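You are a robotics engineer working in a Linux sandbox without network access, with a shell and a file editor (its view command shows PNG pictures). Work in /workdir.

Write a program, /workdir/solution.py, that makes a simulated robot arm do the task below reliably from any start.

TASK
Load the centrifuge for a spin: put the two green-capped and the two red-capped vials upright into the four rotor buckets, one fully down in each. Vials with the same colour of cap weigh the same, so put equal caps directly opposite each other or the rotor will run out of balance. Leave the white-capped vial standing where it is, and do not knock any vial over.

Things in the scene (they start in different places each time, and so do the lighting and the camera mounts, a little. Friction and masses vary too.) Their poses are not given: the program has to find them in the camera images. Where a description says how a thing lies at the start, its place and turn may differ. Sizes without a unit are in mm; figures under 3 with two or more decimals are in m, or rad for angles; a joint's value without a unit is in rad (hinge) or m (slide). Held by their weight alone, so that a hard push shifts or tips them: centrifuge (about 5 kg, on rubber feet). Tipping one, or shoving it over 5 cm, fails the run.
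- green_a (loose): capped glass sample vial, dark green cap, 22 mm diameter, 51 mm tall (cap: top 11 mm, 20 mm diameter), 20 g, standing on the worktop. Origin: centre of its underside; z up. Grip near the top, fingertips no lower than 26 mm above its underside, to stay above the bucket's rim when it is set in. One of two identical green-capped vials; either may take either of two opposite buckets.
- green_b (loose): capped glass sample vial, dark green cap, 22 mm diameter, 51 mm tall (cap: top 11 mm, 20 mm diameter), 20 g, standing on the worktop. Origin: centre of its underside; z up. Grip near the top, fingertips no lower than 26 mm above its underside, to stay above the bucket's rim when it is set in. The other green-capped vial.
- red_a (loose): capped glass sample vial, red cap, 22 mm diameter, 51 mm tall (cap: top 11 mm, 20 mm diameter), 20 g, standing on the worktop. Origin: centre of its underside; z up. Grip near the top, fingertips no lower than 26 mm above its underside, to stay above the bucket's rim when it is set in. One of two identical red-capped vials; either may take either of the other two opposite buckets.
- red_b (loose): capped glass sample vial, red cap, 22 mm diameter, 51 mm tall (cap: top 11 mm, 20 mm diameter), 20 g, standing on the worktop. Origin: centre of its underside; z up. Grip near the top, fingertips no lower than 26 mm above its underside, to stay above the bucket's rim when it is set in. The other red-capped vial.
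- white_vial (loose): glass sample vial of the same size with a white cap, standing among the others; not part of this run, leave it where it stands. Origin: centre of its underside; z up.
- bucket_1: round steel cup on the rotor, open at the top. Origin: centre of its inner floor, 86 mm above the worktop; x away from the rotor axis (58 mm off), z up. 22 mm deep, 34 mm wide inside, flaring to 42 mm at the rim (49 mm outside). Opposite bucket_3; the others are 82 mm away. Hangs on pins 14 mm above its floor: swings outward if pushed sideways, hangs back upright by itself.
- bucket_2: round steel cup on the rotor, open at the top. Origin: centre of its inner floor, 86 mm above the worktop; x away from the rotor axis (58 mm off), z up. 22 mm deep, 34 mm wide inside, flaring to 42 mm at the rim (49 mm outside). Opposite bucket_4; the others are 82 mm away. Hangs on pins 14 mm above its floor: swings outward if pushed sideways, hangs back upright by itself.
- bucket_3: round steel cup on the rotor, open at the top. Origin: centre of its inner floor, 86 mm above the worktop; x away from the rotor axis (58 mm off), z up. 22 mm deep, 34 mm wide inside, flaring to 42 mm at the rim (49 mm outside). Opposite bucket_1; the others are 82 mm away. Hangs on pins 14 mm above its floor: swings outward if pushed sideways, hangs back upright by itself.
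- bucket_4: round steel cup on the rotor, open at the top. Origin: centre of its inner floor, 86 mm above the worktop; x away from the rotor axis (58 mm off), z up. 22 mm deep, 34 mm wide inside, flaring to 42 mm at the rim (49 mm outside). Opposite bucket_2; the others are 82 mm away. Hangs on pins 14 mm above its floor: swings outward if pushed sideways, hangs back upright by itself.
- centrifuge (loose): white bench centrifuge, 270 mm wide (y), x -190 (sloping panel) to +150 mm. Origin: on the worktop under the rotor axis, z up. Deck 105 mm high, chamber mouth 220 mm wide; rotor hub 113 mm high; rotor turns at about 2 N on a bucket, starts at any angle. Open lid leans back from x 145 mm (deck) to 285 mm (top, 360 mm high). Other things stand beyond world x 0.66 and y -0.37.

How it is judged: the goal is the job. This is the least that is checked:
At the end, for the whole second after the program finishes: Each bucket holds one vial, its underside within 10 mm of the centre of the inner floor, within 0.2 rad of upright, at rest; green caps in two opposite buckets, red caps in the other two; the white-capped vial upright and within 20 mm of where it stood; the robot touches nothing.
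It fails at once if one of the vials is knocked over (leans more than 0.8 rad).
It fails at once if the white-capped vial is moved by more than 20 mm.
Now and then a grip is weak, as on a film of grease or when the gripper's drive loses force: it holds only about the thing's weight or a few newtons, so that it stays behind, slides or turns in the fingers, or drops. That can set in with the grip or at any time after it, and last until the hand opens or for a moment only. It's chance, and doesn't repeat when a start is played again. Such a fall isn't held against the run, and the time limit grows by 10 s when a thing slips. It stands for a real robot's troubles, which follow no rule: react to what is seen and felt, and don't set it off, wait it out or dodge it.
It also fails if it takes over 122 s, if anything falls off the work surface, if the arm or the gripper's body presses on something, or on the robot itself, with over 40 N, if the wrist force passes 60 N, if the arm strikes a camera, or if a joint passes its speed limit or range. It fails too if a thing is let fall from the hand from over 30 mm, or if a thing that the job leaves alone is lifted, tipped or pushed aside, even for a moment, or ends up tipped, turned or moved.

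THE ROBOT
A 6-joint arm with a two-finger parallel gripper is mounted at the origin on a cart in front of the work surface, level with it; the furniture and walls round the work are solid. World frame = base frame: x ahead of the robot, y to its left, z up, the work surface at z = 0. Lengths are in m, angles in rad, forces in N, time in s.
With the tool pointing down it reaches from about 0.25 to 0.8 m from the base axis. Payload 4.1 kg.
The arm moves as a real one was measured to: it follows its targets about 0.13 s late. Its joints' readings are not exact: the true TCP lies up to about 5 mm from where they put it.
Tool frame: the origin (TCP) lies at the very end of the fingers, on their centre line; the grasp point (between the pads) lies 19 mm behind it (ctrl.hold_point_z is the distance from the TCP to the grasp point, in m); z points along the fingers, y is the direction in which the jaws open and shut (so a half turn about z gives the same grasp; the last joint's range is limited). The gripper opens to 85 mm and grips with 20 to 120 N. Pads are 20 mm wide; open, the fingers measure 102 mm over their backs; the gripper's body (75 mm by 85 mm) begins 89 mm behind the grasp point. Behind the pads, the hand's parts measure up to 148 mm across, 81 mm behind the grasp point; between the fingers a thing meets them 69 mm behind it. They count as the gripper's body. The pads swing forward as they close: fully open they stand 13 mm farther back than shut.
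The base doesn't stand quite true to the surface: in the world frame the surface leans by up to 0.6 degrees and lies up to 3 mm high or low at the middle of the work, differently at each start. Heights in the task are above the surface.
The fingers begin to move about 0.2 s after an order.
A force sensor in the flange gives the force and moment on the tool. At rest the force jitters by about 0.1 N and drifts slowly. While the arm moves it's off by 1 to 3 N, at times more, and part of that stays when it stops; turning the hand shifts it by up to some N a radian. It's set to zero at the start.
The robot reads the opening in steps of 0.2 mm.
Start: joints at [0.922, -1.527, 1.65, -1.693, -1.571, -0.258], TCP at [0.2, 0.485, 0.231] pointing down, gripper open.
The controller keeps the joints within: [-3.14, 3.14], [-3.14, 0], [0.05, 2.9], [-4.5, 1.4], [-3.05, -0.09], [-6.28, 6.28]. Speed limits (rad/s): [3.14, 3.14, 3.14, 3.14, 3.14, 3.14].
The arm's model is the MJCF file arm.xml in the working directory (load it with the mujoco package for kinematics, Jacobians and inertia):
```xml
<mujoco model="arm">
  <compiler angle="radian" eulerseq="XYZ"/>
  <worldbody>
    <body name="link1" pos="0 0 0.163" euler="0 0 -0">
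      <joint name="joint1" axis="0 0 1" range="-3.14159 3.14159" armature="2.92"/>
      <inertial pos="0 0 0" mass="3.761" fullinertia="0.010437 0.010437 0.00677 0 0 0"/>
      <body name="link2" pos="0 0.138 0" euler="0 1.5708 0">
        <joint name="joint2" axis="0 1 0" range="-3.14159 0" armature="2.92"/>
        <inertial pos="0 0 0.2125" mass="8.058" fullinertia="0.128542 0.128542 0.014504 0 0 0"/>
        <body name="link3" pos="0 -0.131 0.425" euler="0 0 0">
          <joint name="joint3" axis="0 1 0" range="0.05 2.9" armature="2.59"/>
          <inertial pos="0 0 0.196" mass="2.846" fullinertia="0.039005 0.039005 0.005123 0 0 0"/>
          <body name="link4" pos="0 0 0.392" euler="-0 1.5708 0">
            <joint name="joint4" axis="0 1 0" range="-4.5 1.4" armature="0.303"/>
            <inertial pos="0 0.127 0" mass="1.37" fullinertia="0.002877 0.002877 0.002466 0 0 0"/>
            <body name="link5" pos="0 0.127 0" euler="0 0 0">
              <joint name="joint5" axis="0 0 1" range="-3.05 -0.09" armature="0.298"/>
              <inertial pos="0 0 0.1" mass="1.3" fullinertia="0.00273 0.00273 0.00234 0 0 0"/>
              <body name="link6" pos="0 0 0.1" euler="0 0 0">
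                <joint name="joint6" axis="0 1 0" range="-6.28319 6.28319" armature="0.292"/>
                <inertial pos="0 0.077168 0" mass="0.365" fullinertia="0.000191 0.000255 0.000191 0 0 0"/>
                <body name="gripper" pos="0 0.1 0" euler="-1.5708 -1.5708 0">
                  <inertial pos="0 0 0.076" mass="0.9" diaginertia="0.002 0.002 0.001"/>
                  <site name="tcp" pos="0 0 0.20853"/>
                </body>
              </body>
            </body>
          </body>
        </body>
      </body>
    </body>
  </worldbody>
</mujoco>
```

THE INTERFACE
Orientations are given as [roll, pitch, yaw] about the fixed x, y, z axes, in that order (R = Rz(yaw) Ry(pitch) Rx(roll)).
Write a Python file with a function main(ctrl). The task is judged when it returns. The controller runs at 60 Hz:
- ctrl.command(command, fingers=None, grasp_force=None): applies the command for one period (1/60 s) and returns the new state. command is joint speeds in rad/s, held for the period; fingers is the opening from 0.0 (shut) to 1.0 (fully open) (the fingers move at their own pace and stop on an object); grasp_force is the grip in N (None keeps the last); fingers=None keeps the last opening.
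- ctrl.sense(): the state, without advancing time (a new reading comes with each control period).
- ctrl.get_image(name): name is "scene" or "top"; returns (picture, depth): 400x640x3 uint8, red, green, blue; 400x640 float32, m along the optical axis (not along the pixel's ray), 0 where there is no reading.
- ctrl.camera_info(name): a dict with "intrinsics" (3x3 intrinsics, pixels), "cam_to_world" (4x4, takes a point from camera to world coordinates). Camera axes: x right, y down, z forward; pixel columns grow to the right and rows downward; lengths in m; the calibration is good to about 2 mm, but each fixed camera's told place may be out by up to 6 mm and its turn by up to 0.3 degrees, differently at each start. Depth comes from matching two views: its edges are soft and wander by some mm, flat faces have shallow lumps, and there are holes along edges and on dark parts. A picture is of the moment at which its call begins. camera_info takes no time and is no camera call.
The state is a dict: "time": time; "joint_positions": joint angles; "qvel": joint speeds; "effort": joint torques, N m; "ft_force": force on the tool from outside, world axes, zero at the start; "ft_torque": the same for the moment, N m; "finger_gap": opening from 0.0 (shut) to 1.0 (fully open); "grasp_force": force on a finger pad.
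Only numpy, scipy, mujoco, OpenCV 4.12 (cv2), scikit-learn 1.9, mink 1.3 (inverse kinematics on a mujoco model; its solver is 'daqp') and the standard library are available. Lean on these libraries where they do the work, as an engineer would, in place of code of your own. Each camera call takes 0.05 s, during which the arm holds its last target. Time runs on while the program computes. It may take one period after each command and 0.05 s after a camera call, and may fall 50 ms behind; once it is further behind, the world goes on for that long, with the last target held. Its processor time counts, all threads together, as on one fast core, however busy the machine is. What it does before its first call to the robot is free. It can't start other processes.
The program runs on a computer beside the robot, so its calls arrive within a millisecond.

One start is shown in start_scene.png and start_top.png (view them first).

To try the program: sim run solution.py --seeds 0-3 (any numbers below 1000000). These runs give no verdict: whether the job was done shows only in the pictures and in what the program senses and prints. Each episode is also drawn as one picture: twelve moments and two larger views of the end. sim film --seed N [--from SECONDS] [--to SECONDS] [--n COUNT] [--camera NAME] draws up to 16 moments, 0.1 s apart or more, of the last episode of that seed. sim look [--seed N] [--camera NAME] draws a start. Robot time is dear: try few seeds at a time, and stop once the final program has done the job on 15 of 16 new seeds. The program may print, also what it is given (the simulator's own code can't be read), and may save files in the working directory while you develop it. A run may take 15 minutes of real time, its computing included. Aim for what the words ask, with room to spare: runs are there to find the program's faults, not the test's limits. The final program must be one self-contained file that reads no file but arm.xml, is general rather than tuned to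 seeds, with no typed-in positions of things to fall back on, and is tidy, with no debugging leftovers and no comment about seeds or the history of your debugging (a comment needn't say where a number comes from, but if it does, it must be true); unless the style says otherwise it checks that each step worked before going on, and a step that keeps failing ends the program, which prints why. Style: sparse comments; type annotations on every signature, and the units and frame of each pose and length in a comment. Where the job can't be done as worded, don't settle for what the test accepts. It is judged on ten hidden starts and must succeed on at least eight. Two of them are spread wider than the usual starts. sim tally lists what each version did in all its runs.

View /workdir/start_scene.png

View /workdir/start_top.png

```bash
cd /workdir; ls -la; sim --help; sim run --help; sim look --help; sim film --help; nproc
```

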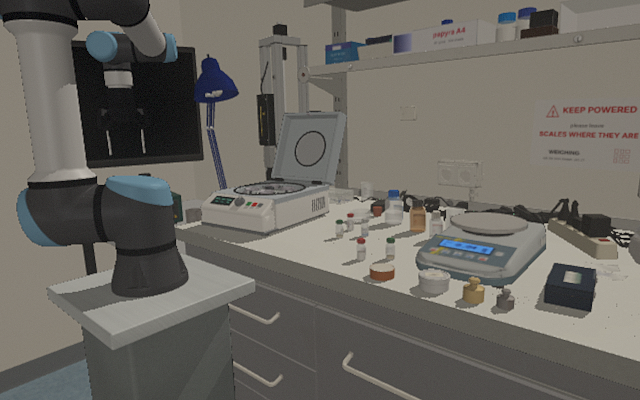

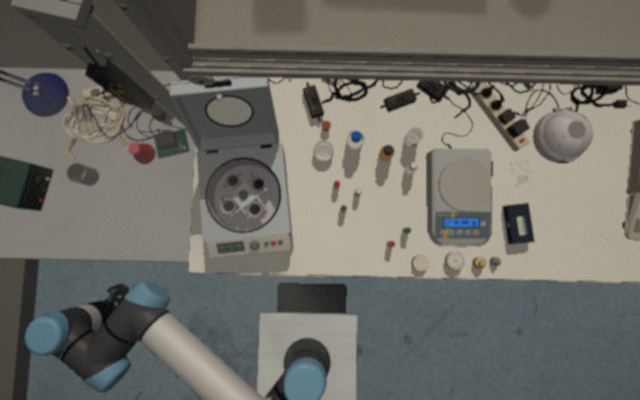

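```text
total 784
drwxr-xr-x  3 agent agent   4096 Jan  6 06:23 .
drwxr-xr-x 23 root  root    4096 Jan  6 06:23 ..
-rw-r--r--  1 agent agent   1909 Jan  1  1970 arm.xml
drwxr-xr-x  2 agent agent   4096 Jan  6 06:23 pics
-rw-r--r--  1 agent agent 389409 Jan  1  1970 start_scene.png
-rw-r--r--  1 agent agent 390712 Jan  1  1970 start_top.png
usage: sim [-h] {run,look,film,tally} ...

positional arguments:
  {run,look,film,tally}

options:
  -h, --help            show this help message and exit
usage: sim run [-h] [--seeds SEEDS] [--film] program

positional arguments:
  program

options:
  -h, --help     show this help message and exit
  --seeds SEEDS
  --film
usage: sim look [-h] [--seed SEED] [--camera CAMERA]

options:
  -h, --help       show this help message and exit
  --seed SEED
  --camera CAMERA
usage: sim film [-h] [--seed SEED] [--from START] [--to STOP] [--n N]
                [--camera CAMERA]

options:
  -h, --help       show this help message and exit
  --seed SEED
  --from START
  --to STOP
  --n N
  --camera CAMERA
4
```

```bash
cd /workdir; mkdir -p data; cat > cap.py <<'E'
import numpy as np, pickle, time, os
def main(ctrl):
    d={'s':ctrl.sense(),'hp':ctrl.hold_point_z}
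    for n in ('top','scene'):
        d[n+'_info']=ctrl.camera_info(n)
        d[n]=[ctrl.get_image(n) for _ in range(6)]
    k=len(os.listdir('data'))
    pickle.dump(d,open(f'data/c{k}_{os.getpid()}.pkl','wb'))
    np.set_printoptions(precision=4,suppress=True)
    print(k,d['s'],d['hp'],d['top_info'],d['scene_info'],[a for a in dir(ctrl) if a[0]!='_'])
E
sim run cap.py --seeds 0-5; ls -l data pics; sim tally
```

```text
seed 0: ran (1.9 s)
  peaks (forces smoothed over 0.04 s; joint_speed as a share of its limit): {'wrist_N': 0.02, 'joint_speed': 0.0}
  printed:
    3 {'time': 0.0, 'joint_positions': array([ 0.9219, -1.5271,  1.6496, -1.6932, -1.5708, -0.2581]), 'qvel': array([ 0.0005, -0.0001, -0.0002, -0.0013, -0.0001, -0.0007]), 'effort': array([ -0.0127, -25.2642, -22.9221,  -2.5148,  -0.0059,   0.0058]), 'ft_force': array([0., 0., 0.]), 'ft_torque': array([-0.    , -0.0007,  0.0004]), 'grasp_force': 0.0, 'finger_gap': 1.0} 0.0188 {'intrinsics': array([[416.4986,   0.    , 318.6982],
           [  0.    , 416.4986, 200.1244],
           [  0.    ,   0.    ,   1.    ]]), 'cam_to_world': array([[ 0.0027, -0.9945,  0.1044,  0.3798],
           [-1.    , -0.0023,  0.004 , -0.0241],
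           [-0.0037, -0.1044, -0.9945,  1.39  ],
           [ 0.    ,  0.    ,  0.    ,  1.    ]])} {'intrinsics': array([[422.6288,   0.    , 321.8159],
           [  0.    , 422.6288, 202.1204],
           [  0.    ,   0.    ,   1.    ]]), 'cam_to_world': array([[ 0.6533, -0.1665,  0.7385, -0.3965],
           [-0.7562, -0.0968,  0.6472, -0.8316],
           [-0.0363, -0.9813, -0.1891,  0.3102],
           [ 0.    ,  0.    ,  0.    ,  1.    ]])} ['IKError', 'camera_info', 'command', 'get_image', 'hold_point_z', 'sense']
seed 1: ran (1.9 s)
  peaks (forces smoothed over 0.04 s; joint_speed as a share of its limit): {'wrist_N': 0.02, 'joint_speed': 0.0}
  printed:
    2 {'time': 0.0, 'joint_positions': array([ 0.9219, -1.5271,  1.6496, -1.6932, -1.5708, -0.2581]), 'qvel': array([-0.0003,  0.0004, -0.001 ,  0.0002,  0.0004,  0.001 ]), 'effort': array([ -0.2356, -24.8841, -22.9563,  -2.5294,   0.0056,   0.0134]), 'ft_force': array([0., 0., 0.]), 'ft_torque': array([0.0077, 0.0051, 0.0029]), 'grasp_force': 0.0, 'finger_gap': 1.0} 0.0188 {'intrinsics': array([[416.4986,   0.    , 318.6982],
           [  0.    , 416.4986, 200.1244],
           [  0.    ,   0.    ,   1.    ]]), 'cam_to_world': array([[-0.0192, -0.9972,  0.0718,  0.3908],
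           [-0.9998,  0.0187, -0.0071, -0.0263],
           [ 0.0058, -0.0719, -0.9974,  1.3837],
           [ 0.    ,  0.    ,  0.    ,  1.    ]])} {'intrinsics': array([[422.6288,   0.    , 321.8159],
           [  0.    , 422.6288, 202.1204],
           [  0.    ,   0.    ,   1.    ]]), 'cam_to_world': array([[ 0.6552, -0.1589,  0.7386, -0.3778],
           [-0.7554, -0.1263,  0.6429, -0.8113],
           [-0.0089, -0.9792, -0.2028,  0.3221],
           [ 0.    ,  0.    ,  0.    ,  1.    ]])} ['IKError', 'camera_info', 'command', 'get_image', 'hold_point_z', 'sense']
seed 2: ran (1.9 s)
  peaks (forces smoothed over 0.04 s; joint_speed as a share of its limit): {'wrist_N': 0.03, 'joint_speed': 0.0}
  printed:
    0 {'time': 0.0, 'joint_positions': array([ 0.9219, -1.5271,  1.6496, -1.6932, -1.5708, -0.2581]), 'qvel': array([-0.0002, -0.0005,  0.0002,  0.0013, -0.0001, -0.0002]), 'effort': array([  0.044 , -25.3879, -22.912 ,  -2.511 ,  -0.0035,  -0.0104]), 'ft_force': array([0., 0., 0.]), 'ft_torque': array([-0.0001,  0.0011,  0.0008]), 'grasp_force': 0.0, 'finger_gap': 1.0} 0.0188 {'intrinsics': array([[416.4986,   0.    , 318.6982],
           [  0.    , 416.4986, 200.1244],
           [  0.    ,   0.    ,   1.    ]]), 'cam_to_world': array([[-0.0293, -0.9942,  0.1031,  0.3631],
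           [-0.9995,  0.0305,  0.0097, -0.0444],
           [-0.0128, -0.1028, -0.9946,  1.4108],
           [ 0.    ,  0.    ,  0.    ,  1.    ]])} {'intrinsics': array([[422.6288,   0.    , 321.8159],
           [  0.    , 422.6288, 202.1204],
           [  0.    ,   0.    ,   1.    ]]), 'cam_to_world': array([[ 0.6561, -0.1479,  0.74  , -0.4018],
           [-0.7547, -0.1276,  0.6436, -0.8324],
           [-0.0007, -0.9807, -0.1954,  0.3127],
           [ 0.    ,  0.    ,  0.    ,  1.    ]])} ['IKError', 'camera_info', 'command', 'get_image', 'hold_point_z', 'sense']
seed 3: ran (1.9 s)
  peaks (forces smoothed over 0.04 s; joint_speed as a share of its limit): {'wrist_N': 0.02, 'joint_speed': 0.0}
  printed:
    1 {'time': 0.0, 'joint_positions': array([ 0.9219, -1.5271,  1.6496, -1.6932, -1.5708, -0.2581]), 'qvel': array([-0.0001,  0.0006,  0.0006,  0.0004,  0.    , -0.0009]), 'effort': array([  0.2846, -25.4769, -22.9081,  -2.4923,   0.0186,  -0.0021]), 'ft_force': array([0., 0., 0.]), 'ft_torque': array([-0.0061,  0.001 ,  0.0046]), 'grasp_force': 0.0, 'finger_gap': 1.0} 0.0188 {'intrinsics': array([[416.4986,   0.    , 318.6982],
           [  0.    , 416.4986, 200.1244],
           [  0.    ,   0.    ,   1.    ]]), 'cam_to_world': array([[-0.0124, -0.9952,  0.0975,  0.3669],
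           [-0.9999,  0.013 ,  0.0054, -0.0391],
           [-0.0067, -0.0975, -0.9952,  1.4029],
           [ 0.    ,  0.    ,  0.    ,  1.    ]])} {'intrinsics': array([[422.6288,   0.    , 321.8159],
           [  0.    , 422.6288, 202.1204],
           [  0.    ,   0.    ,   1.    ]]), 'cam_to_world': array([[ 0.6713, -0.1178,  0.7318, -0.3948],
           [-0.7406, -0.1476,  0.6556, -0.8194],
           [ 0.0308, -0.982 , -0.1863,  0.3111],
           [ 0.    ,  0.    ,  0.    ,  1.    ]])} ['IKError', 'camera_info', 'command', 'get_image', 'hold_point_z', 'sense']
seed 4: ran (1.9 s)
  peaks (forces smoothed over 0.04 s; joint_speed as a share of its limit): {'wrist_N': 0.02, 'joint_speed': 0.0}
  printed:
    5 {'time': 0.0, 'joint_positions': array([ 0.9219, -1.5271,  1.6496, -1.6932, -1.5708, -0.2581]), 'qvel': array([ 0.0002,  0.0001, -0.0003, -0.0003, -0.0003, -0.    ]), 'effort': array([ -0.1686, -24.9287, -22.9659,  -2.5253,  -0.0177,  -0.0079]), 'ft_force': array([0., 0., 0.]), 'ft_torque': array([ 0.0011, -0.002 ,  0.0094]), 'grasp_force': 0.0, 'finger_gap': 1.0} 0.0188 {'intrinsics': array([[416.4986,   0.    , 318.6982],
           [  0.    , 416.4986, 200.1244],
           [  0.    ,   0.    ,   1.    ]]), 'cam_to_world': array([[-0.0328, -0.9944,  0.1007,  0.3896],
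           [-0.9994,  0.0319, -0.0105, -0.0264],
           [ 0.0072, -0.101 , -0.9949,  1.3831],
           [ 0.    ,  0.    ,  0.    ,  1.    ]])} {'intrinsics': array([[422.6288,   0.    , 321.8159],
           [  0.    , 422.6288, 202.1204],
           [  0.    ,   0.    ,   1.    ]]), 'cam_to_world': array([[ 0.6525, -0.1704,  0.7384, -0.3832],
           [-0.7578, -0.1492,  0.6352, -0.8071],
           [ 0.002 , -0.974 , -0.2265,  0.3457],
           [ 0.    ,  0.    ,  0.    ,  1.    ]])} ['IKError', 'camera_info', 'command', 'get_image', 'hold_point_z', 'sense']
seed 5: ran (1.9 s)
  peaks (forces smoothed over 0.04 s; joint_speed as a share of its limit): {'wrist_N': 0.04, 'joint_speed': 0.0}
  printed:
    4 {'time': 0.0, 'joint_positions': array([ 0.9219, -1.5271,  1.6496, -1.6932, -1.5708, -0.2581]), 'qvel': array([ 0.0004,  0.0009, -0.0004, -0.0006, -0.0001,  0.0004]), 'effort': array([ -0.0194, -25.4318, -22.9295,  -2.4986,  -0.0243,   0.0067]), 'ft_force': array([0., 0., 0.]), 'ft_torque': array([-0.0091, -0.0032, -0.0008]), 'grasp_force': 0.0, 'finger_gap': 1.0} 0.0188 {'intrinsics': array([[416.4986,   0.    , 318.6982],
           [  0.    , 416.4986, 200.1244],
           [  0.    ,   0.    ,   1.    ]]), 'cam_to_world': array([[-0.0198, -0.9935,  0.1122,  0.3562],
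           [-0.9998,  0.0204,  0.0045, -0.0408],
           [-0.0068, -0.1121, -0.9937,  1.4085],
           [ 0.    ,  0.    ,  0.    ,  1.    ]])} {'intrinsics': array([[422.6288,   0.    , 321.8159],
           [  0.    , 422.6288, 202.1204],
           [  0.    ,   0.    ,   1.    ]]), 'cam_to_world': array([[ 0.6475, -0.144 ,  0.7483, -0.3896],
           [-0.7618, -0.0963,  0.6406, -0.8049],
           [-0.0202, -0.9849, -0.1721,  0.3058],
           [ 0.    ,  0.    ,  0.    ,  1.    ]])} ['IKError', 'camera_info', 'command', 'get_image', 'hold_point_z', 'sense']
6 run
data:
total 126024
-rw-r--r-- 1 agent agent 21506440 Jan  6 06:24 c0_901.pkl
-rw-r--r-- 1 agent agent 21506440 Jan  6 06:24 c1_900.pkl
-rw-r--r-- 1 agent agent 21506440 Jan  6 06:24 c2_899.pkl
-rw-r--r-- 1 agent agent 21506440 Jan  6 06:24 c3_896.pkl
-rw-r--r-- 1 agent agent 21506440 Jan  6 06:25 c4_939.pkl
-rw-r--r-- 1 agent agent 21506440 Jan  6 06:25 c5_936.pkl

pics:
total 0
version 1, cap.py: 6 runs, on seeds 0-5; peak wrist force 0 N, highest fall 0 mm, largest shift of a thing to be left alone 0 mm
The program as it stands hasn't run.
```

```bash
cd /workdir; cat > v.py <<'E'
import pickle,glob,numpy as np,cv2
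fs=sorted(glob.glob('data/c*.pkl'))
T=[];S=[]
for f in fs:
    d=pickle.load(open(f,'rb'))
    im=np.mean([x[0] for x in d['top']],0).astype('u1')
    T.append(cv2.resize(im[100:300,170:470],None,fx=2.2,fy=2.2,interpolation=cv2.INTER_CUBIC))
    im=np.mean([x[0] for x in d['scene']],0).astype('u1')
    S.append(cv2.resize(im[130:330,170:470],None,fx=2.2,fy=2.2,interpolation=cv2.INTER_CUBIC))
for n,L in (('t',T),('s',S)):
    cv2.imwrite(f'{n}.png',np.vstack([np.hstack(L[:3]),np.hstack(L[3:6])])[...,::-1])
d=pickle.load(open(fs[0],'rb'))
rows=[]
for n,sl in (('top',np.s_[130:280,180:430]),('scene',np.s_[150:300,180:430])):
    K=d[n+'_info']['intrinsics'];M=d[n+'_info']['cam_to_world']
    im,z=d[n][0]
    v,u=np.mgrid[:400,:640]
    P=np.stack([(u-K[0,2])/K[0,0]*z,(v-K[1,2])/K[1,1]*z,z],-1)@M[:3,:3].T+M[:3,3]
    h=cv2.applyColorMap(np.clip((P[...,2]+.01)/.14*255,0,255).astype('u1'),cv2.COLORMAP_TURBO);h[z==0]=0
    rows.append(np.hstack([cv2.resize(a[sl],None,fx=4,fy=4,interpolation=cv2.INTER_NEAREST) for a in (im[...,::-1],h)]))
    Z=np.array([x[1] for x in d[n]]);I=np.array([x[0] for x in d[n]]).astype(float)
    ok=(Z>0).all(0)
    print(n,np.median(Z.std(0)[ok]),np.median(I.std(0)))
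cv2.imwrite('d.png',np.vstack(rows))
E
python v.py
```

View /workdir/t.png

View /workdir/s.png

View /workdir/d.png

```text
top 0.0032526474 1.6072751268321592
scene 0.0024770128 1.118033988749895
```

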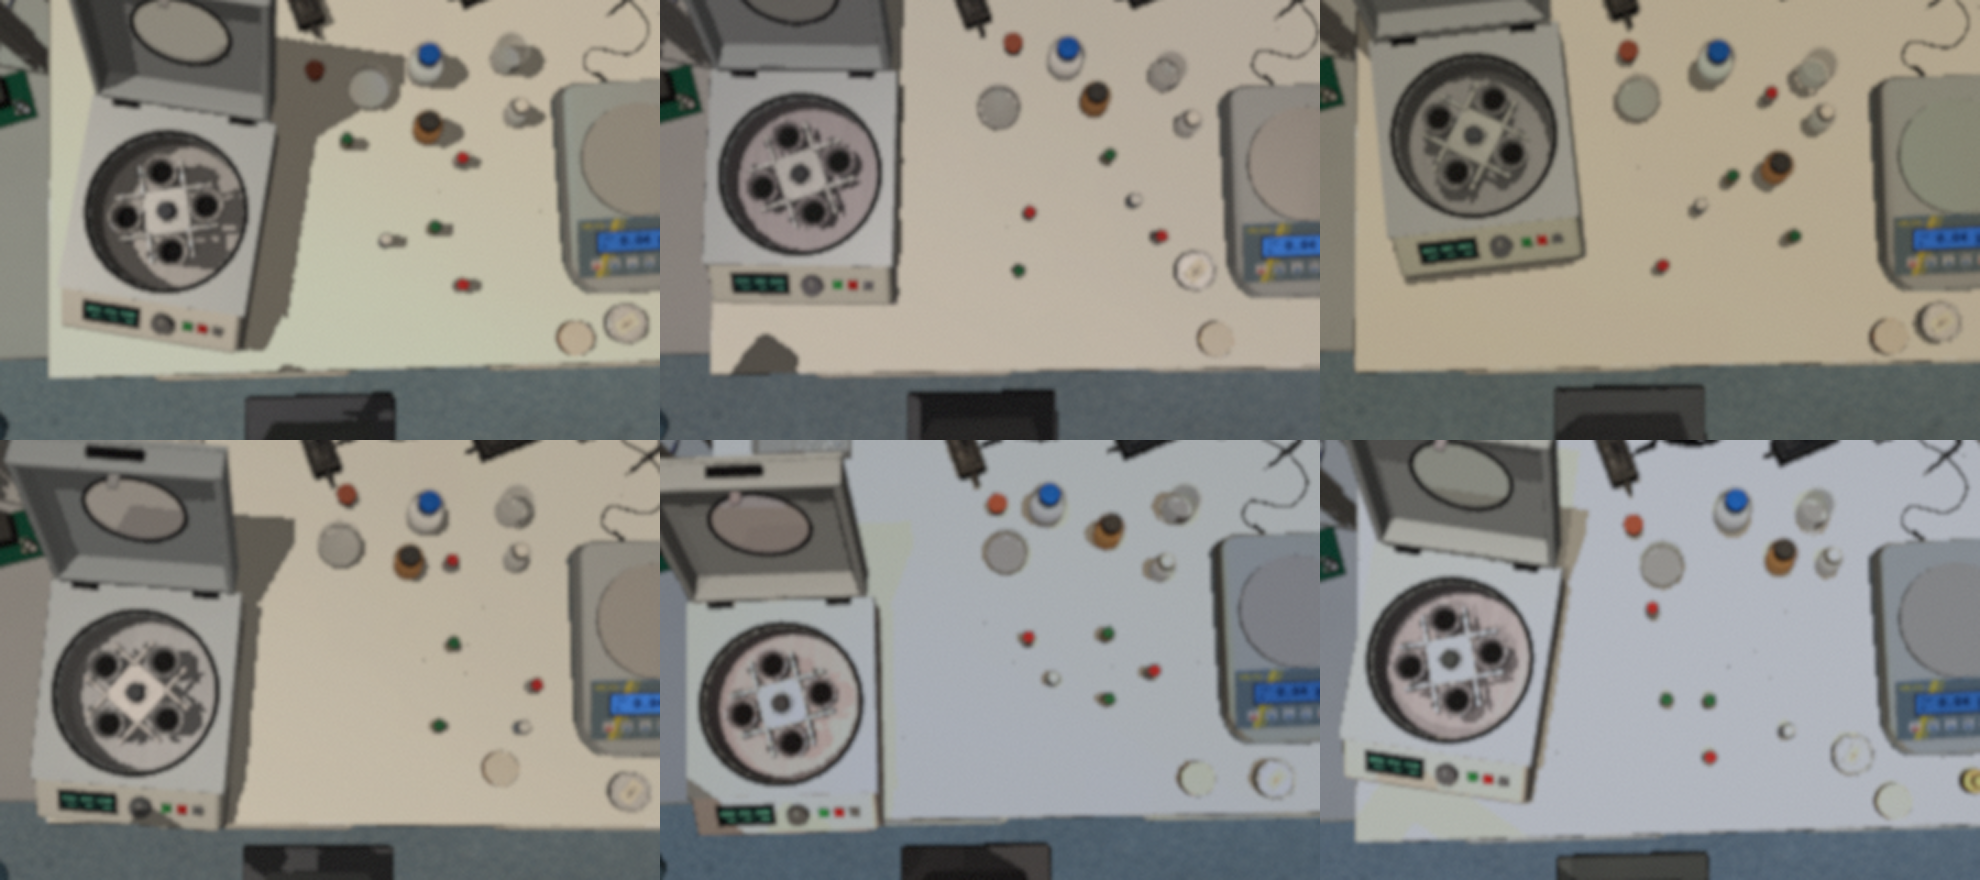

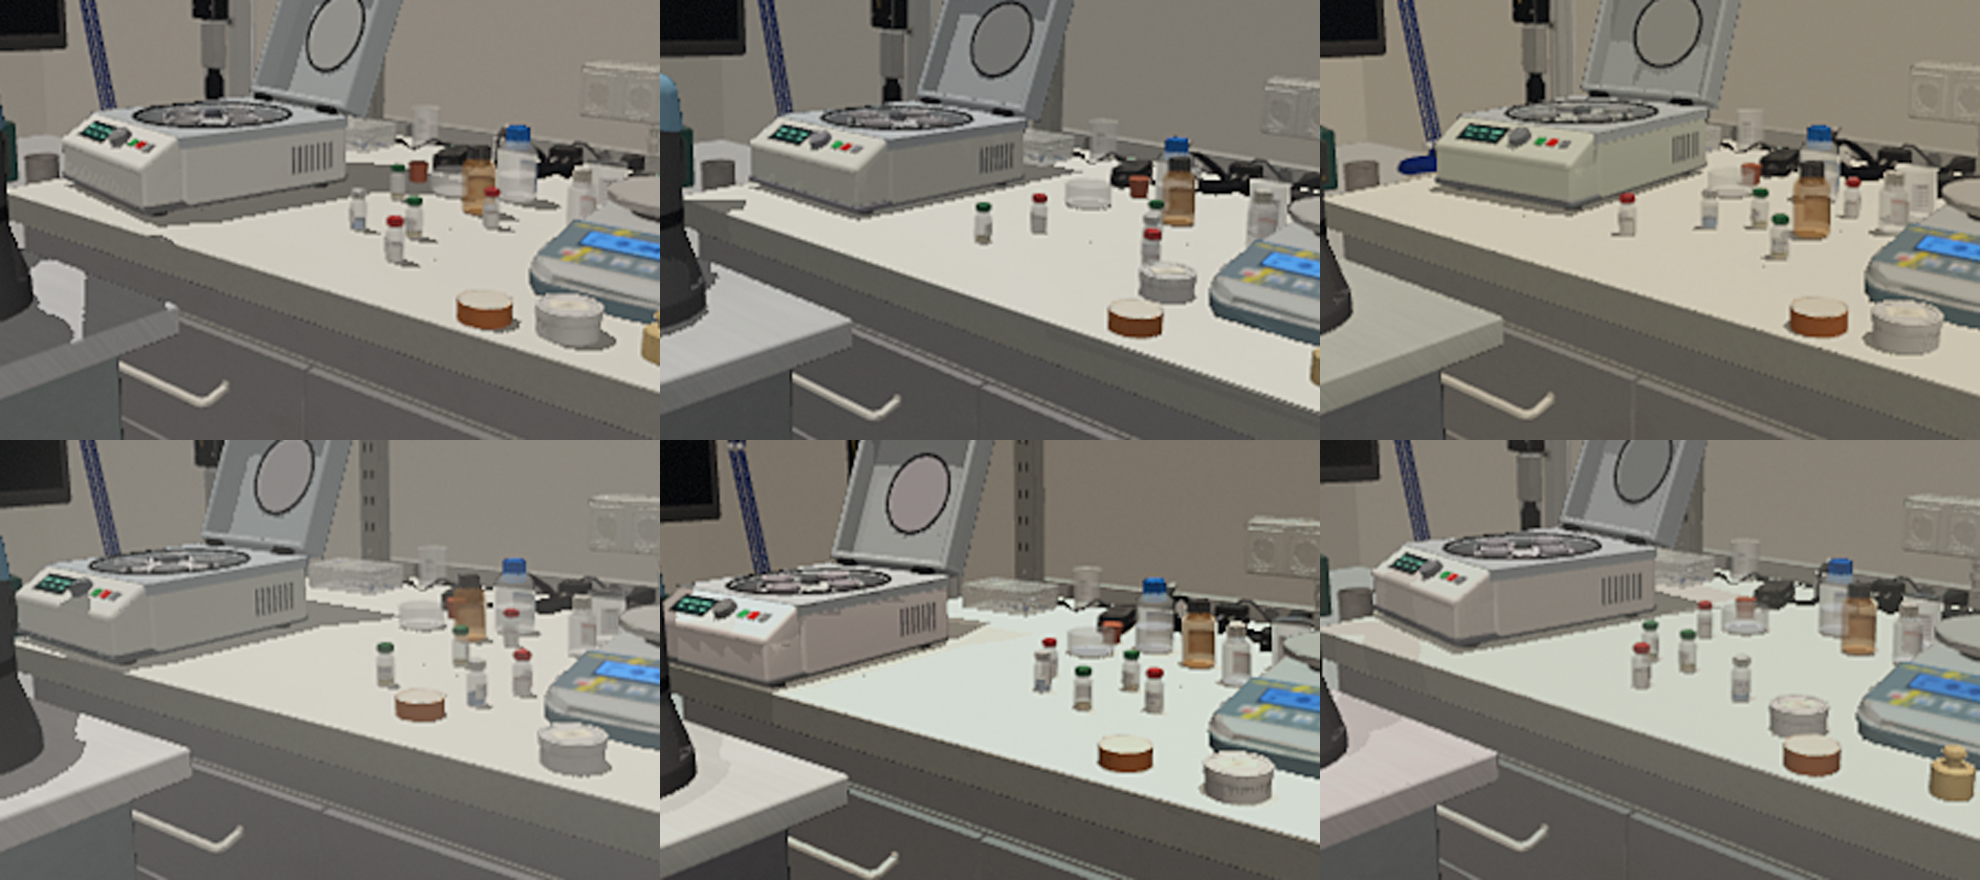

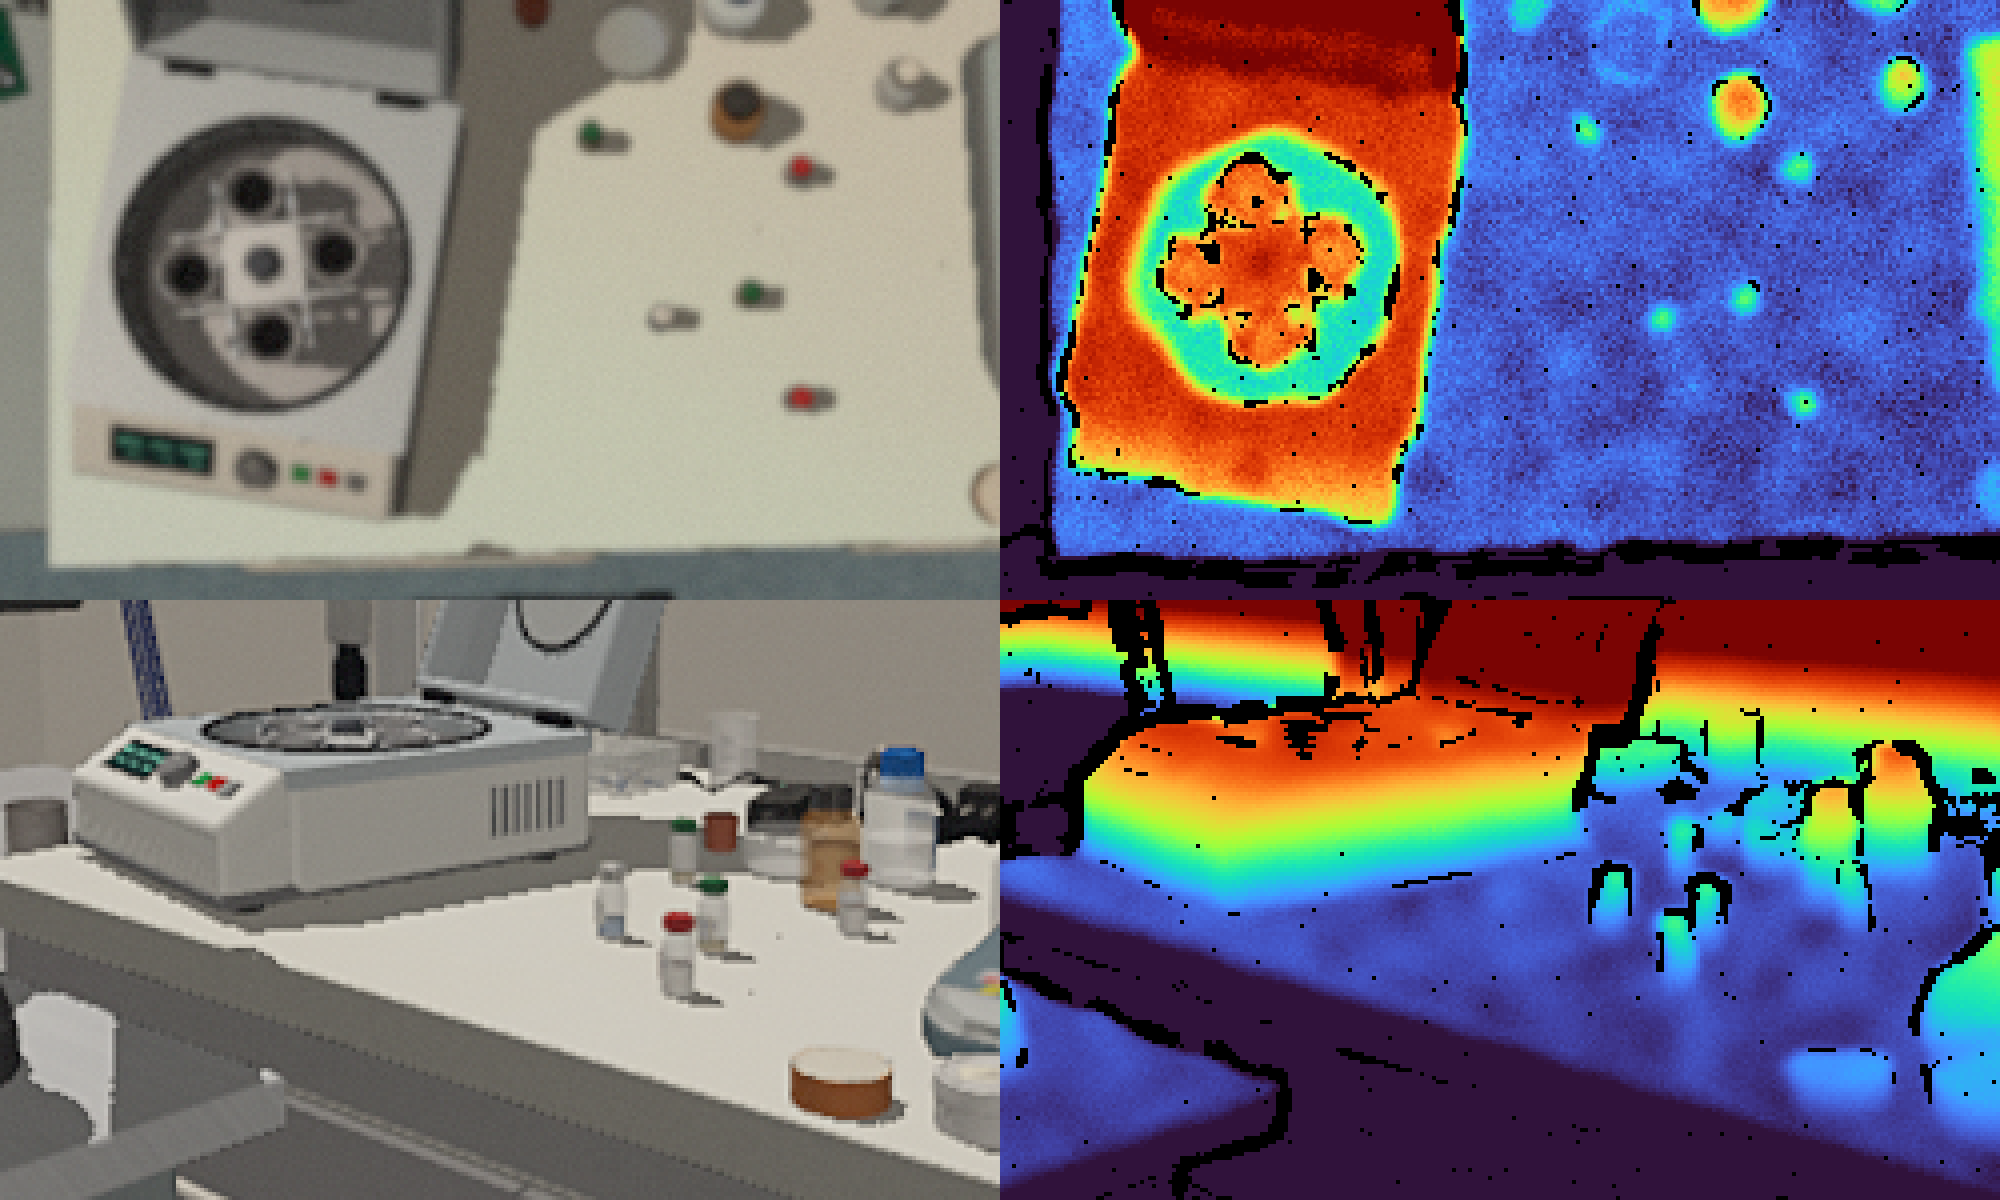

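```bash
cd /workdir; cat > exp1.py <<'E'
import numpy as np, pickle, os, mujoco, mink, time
from scipy.spatial.transform import Rotation as Rot
DT=1/60
m=mujoco.MjModel.from_xml_path('arm.xml'); cfg=mink.Configuration(m)
task=mink.FrameTask('tcp','site',1.0,1.0,lm_damping=1e-6)
def fk(q):
    cfg.update(q); T=cfg.get_transform_frame_to_world('tcp','site'); return T.translation().copy(),T.rotation().as_matrix()
def ik(p,R,q):
    cfg.update(q); task.set_target(mink.SE3.from_rotation_and_translation(mink.SO3.from_matrix(R),p))
    for _ in range(2): cfg.integrate_inplace(mink.solve_ik(cfg,[task],1.0,'daqp',1e-9),1.0)
    return cfg.q.copy()
def ori(yaw,tilt=0): return (Rot.from_euler('z',yaw)*Rot.from_euler('y',-tilt)*Rot.from_euler('x',np.pi)).as_matrix()
def main(ctrl):
    np.set_printoptions(precision=4,suppress=True)
    log=[];shots=[]
    S={'q':ctrl.sense()['joint_positions'].copy(),'f':1.0}
    print(fk(S['q']))
    def step(q):
        s=ctrl.command((q-S['q'])/DT,S['f'],40);S['q']=q
        log.append(np.r_[s['time'],fk(q)[0],fk(s['joint_positions'])[0],s['ft_force'],s['finger_gap'],s['grasp_force'],q-s['joint_positions']]);return s
    def wait(t):
        for _ in range(int(t*60)): step(S['q'])
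    def move(p,R,T):
        p0,R0=fk(S['q']);w=Rot.from_matrix(R@R0.T).as_rotvec();n=int(T*60)
        for i in range(1,n+1):
            u=i/n;u=u**3*(10-15*u+6*u*u)
            step(ik(p0+u*(np.array(p)-p0),Rot.from_rotvec(u*w).as_matrix()@R0,S['q']))
    def shot():
        s=ctrl.sense()
        shots.append(dict(pose=fk(s['joint_positions']),s=s,**{n:[ctrl.get_image(n) for _ in range(3)] for n in('top','scene')}))
    shot()
    move([.42,0,.23],ori(0),2.5);wait(.5);shot()
    move([.47,-.05,.13],ori(0,.8),1.5);wait(.5);shot()
    S['f']=.5;wait(1);shot()
    S['f']=0;wait(1);shot()
    move([.47,-.05,.13],ori(0,0),1.5);wait(.5);shot()
    move([.42,.03,.13],ori(0,0),1);move([.42,.03,.02],ori(0,0),1);wait(.4)
    p,R=fk(S['q']);f0=ctrl.sense()['ft_force'][2]
    for i in range(300):
        p[2]-=.01*DT;s=step(ik(p,R,S['q']))
        if s['ft_force'][2]-f0>4:break
    wait(.5);shot()
    move([.42,.03,.2],ori(0,0),1);wait(.5)
    pickle.dump(dict(log=np.array(log),shots=shots,info={n:ctrl.camera_info(n) for n in('top','scene')}),open('data/e1.pkl','wb'))
E
sim run exp1.py --seeds 1; cat > v.py <<'E'
import pickle,numpy as np,cv2
d=pickle.load(open('data/e1.pkl','rb'))
rows=[]
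for n in('top','scene'):
    K=d['info'][n]['intrinsics'];M=np.linalg.inv(d['info'][n]['cam_to_world']);r=[]
    for s in d['shots'][1:]:
        c=K@(M[:3,:3]@s['pose'][0]+M[:3,3]);c=c[:2]/c[2];u,v=np.round(c).astype(int)
        im=np.mean([x[0] for x in s[n]],0).astype('u1')[v-50:v+50,u-50:u+50]
        im=cv2.resize(im,None,fx=5,fy=5,interpolation=cv2.INTER_CUBIC);cv2.circle(im,tuple(((c-[u,v]+50.5)*5).astype(int)),2,(255,0,0),-1);r.append(im)
    rows+= [np.hstack(r[:3]),np.hstack(r[3:])]
cv2.imwrite('t.png',np.vstack(rows)[...,::-1])
L=d['log'];np.set_printoptions(precision=4,suppress=True,linewidth=200)
print(L[::15,:12]);k=np.argmax(L[:,9]);print(L[k-25:k+25,:12])
E
python v.py; python -c "import matplotlib"
```

View /workdir/t.png

```text
seed 1: stopped at 17.40 s: the program stopped with an error, or used up its computing time (17.4 s)
  peaks (forces smoothed over 0.04 s; joint_speed as a share of its limit): {'wrist_N': 54.4, 'joint_speed': 0.5}
  printed:
    Traceback (most recent call last):
      File "/workdir/exp1.py", line 44, in main
        pickle.dump(dict(log=np.array(log),shots=shots,info={n:ctrl.camera_info(n) for n in('top','scene')}),open('data/e1.pkl','wb'))
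        ~~~~~~~~~~~^^^^^^^^^^^^^^^^^^^^^^^^^^^^^^^^^^^^^^^^^^^^^^^^^^^^^^^^^^^^^^^^^^^^^^^^^^^^^^^^^^^^^^^^^^^^^^^^^^^^^^^^^^^^^^^^^^^
    OSError: [Errno 27] File too large
    (array([0.2   , 0.4854, 0.2311]), array([[ 0.3809,  0.9246, -0.0001],
           [ 0.9246, -0.3809, -0.0001],
           [-0.0001, -0.    , -1.    ]]))
seed 1 drawn, picture: /workdir/pics/film_7_1.png
1 run
Traceback (most recent call last):
  File "/workdir/v.py", line 2, in <module>
    d=pickle.load(open('data/e1.pkl','rb'))
_pickle.UnpicklingError: pickle data was truncated
Traceback (most recent call last):
  File "<string>", line 1, in <module>
    import matplotlib
ModuleNotFoundError: No module named 'matplotlib'
```

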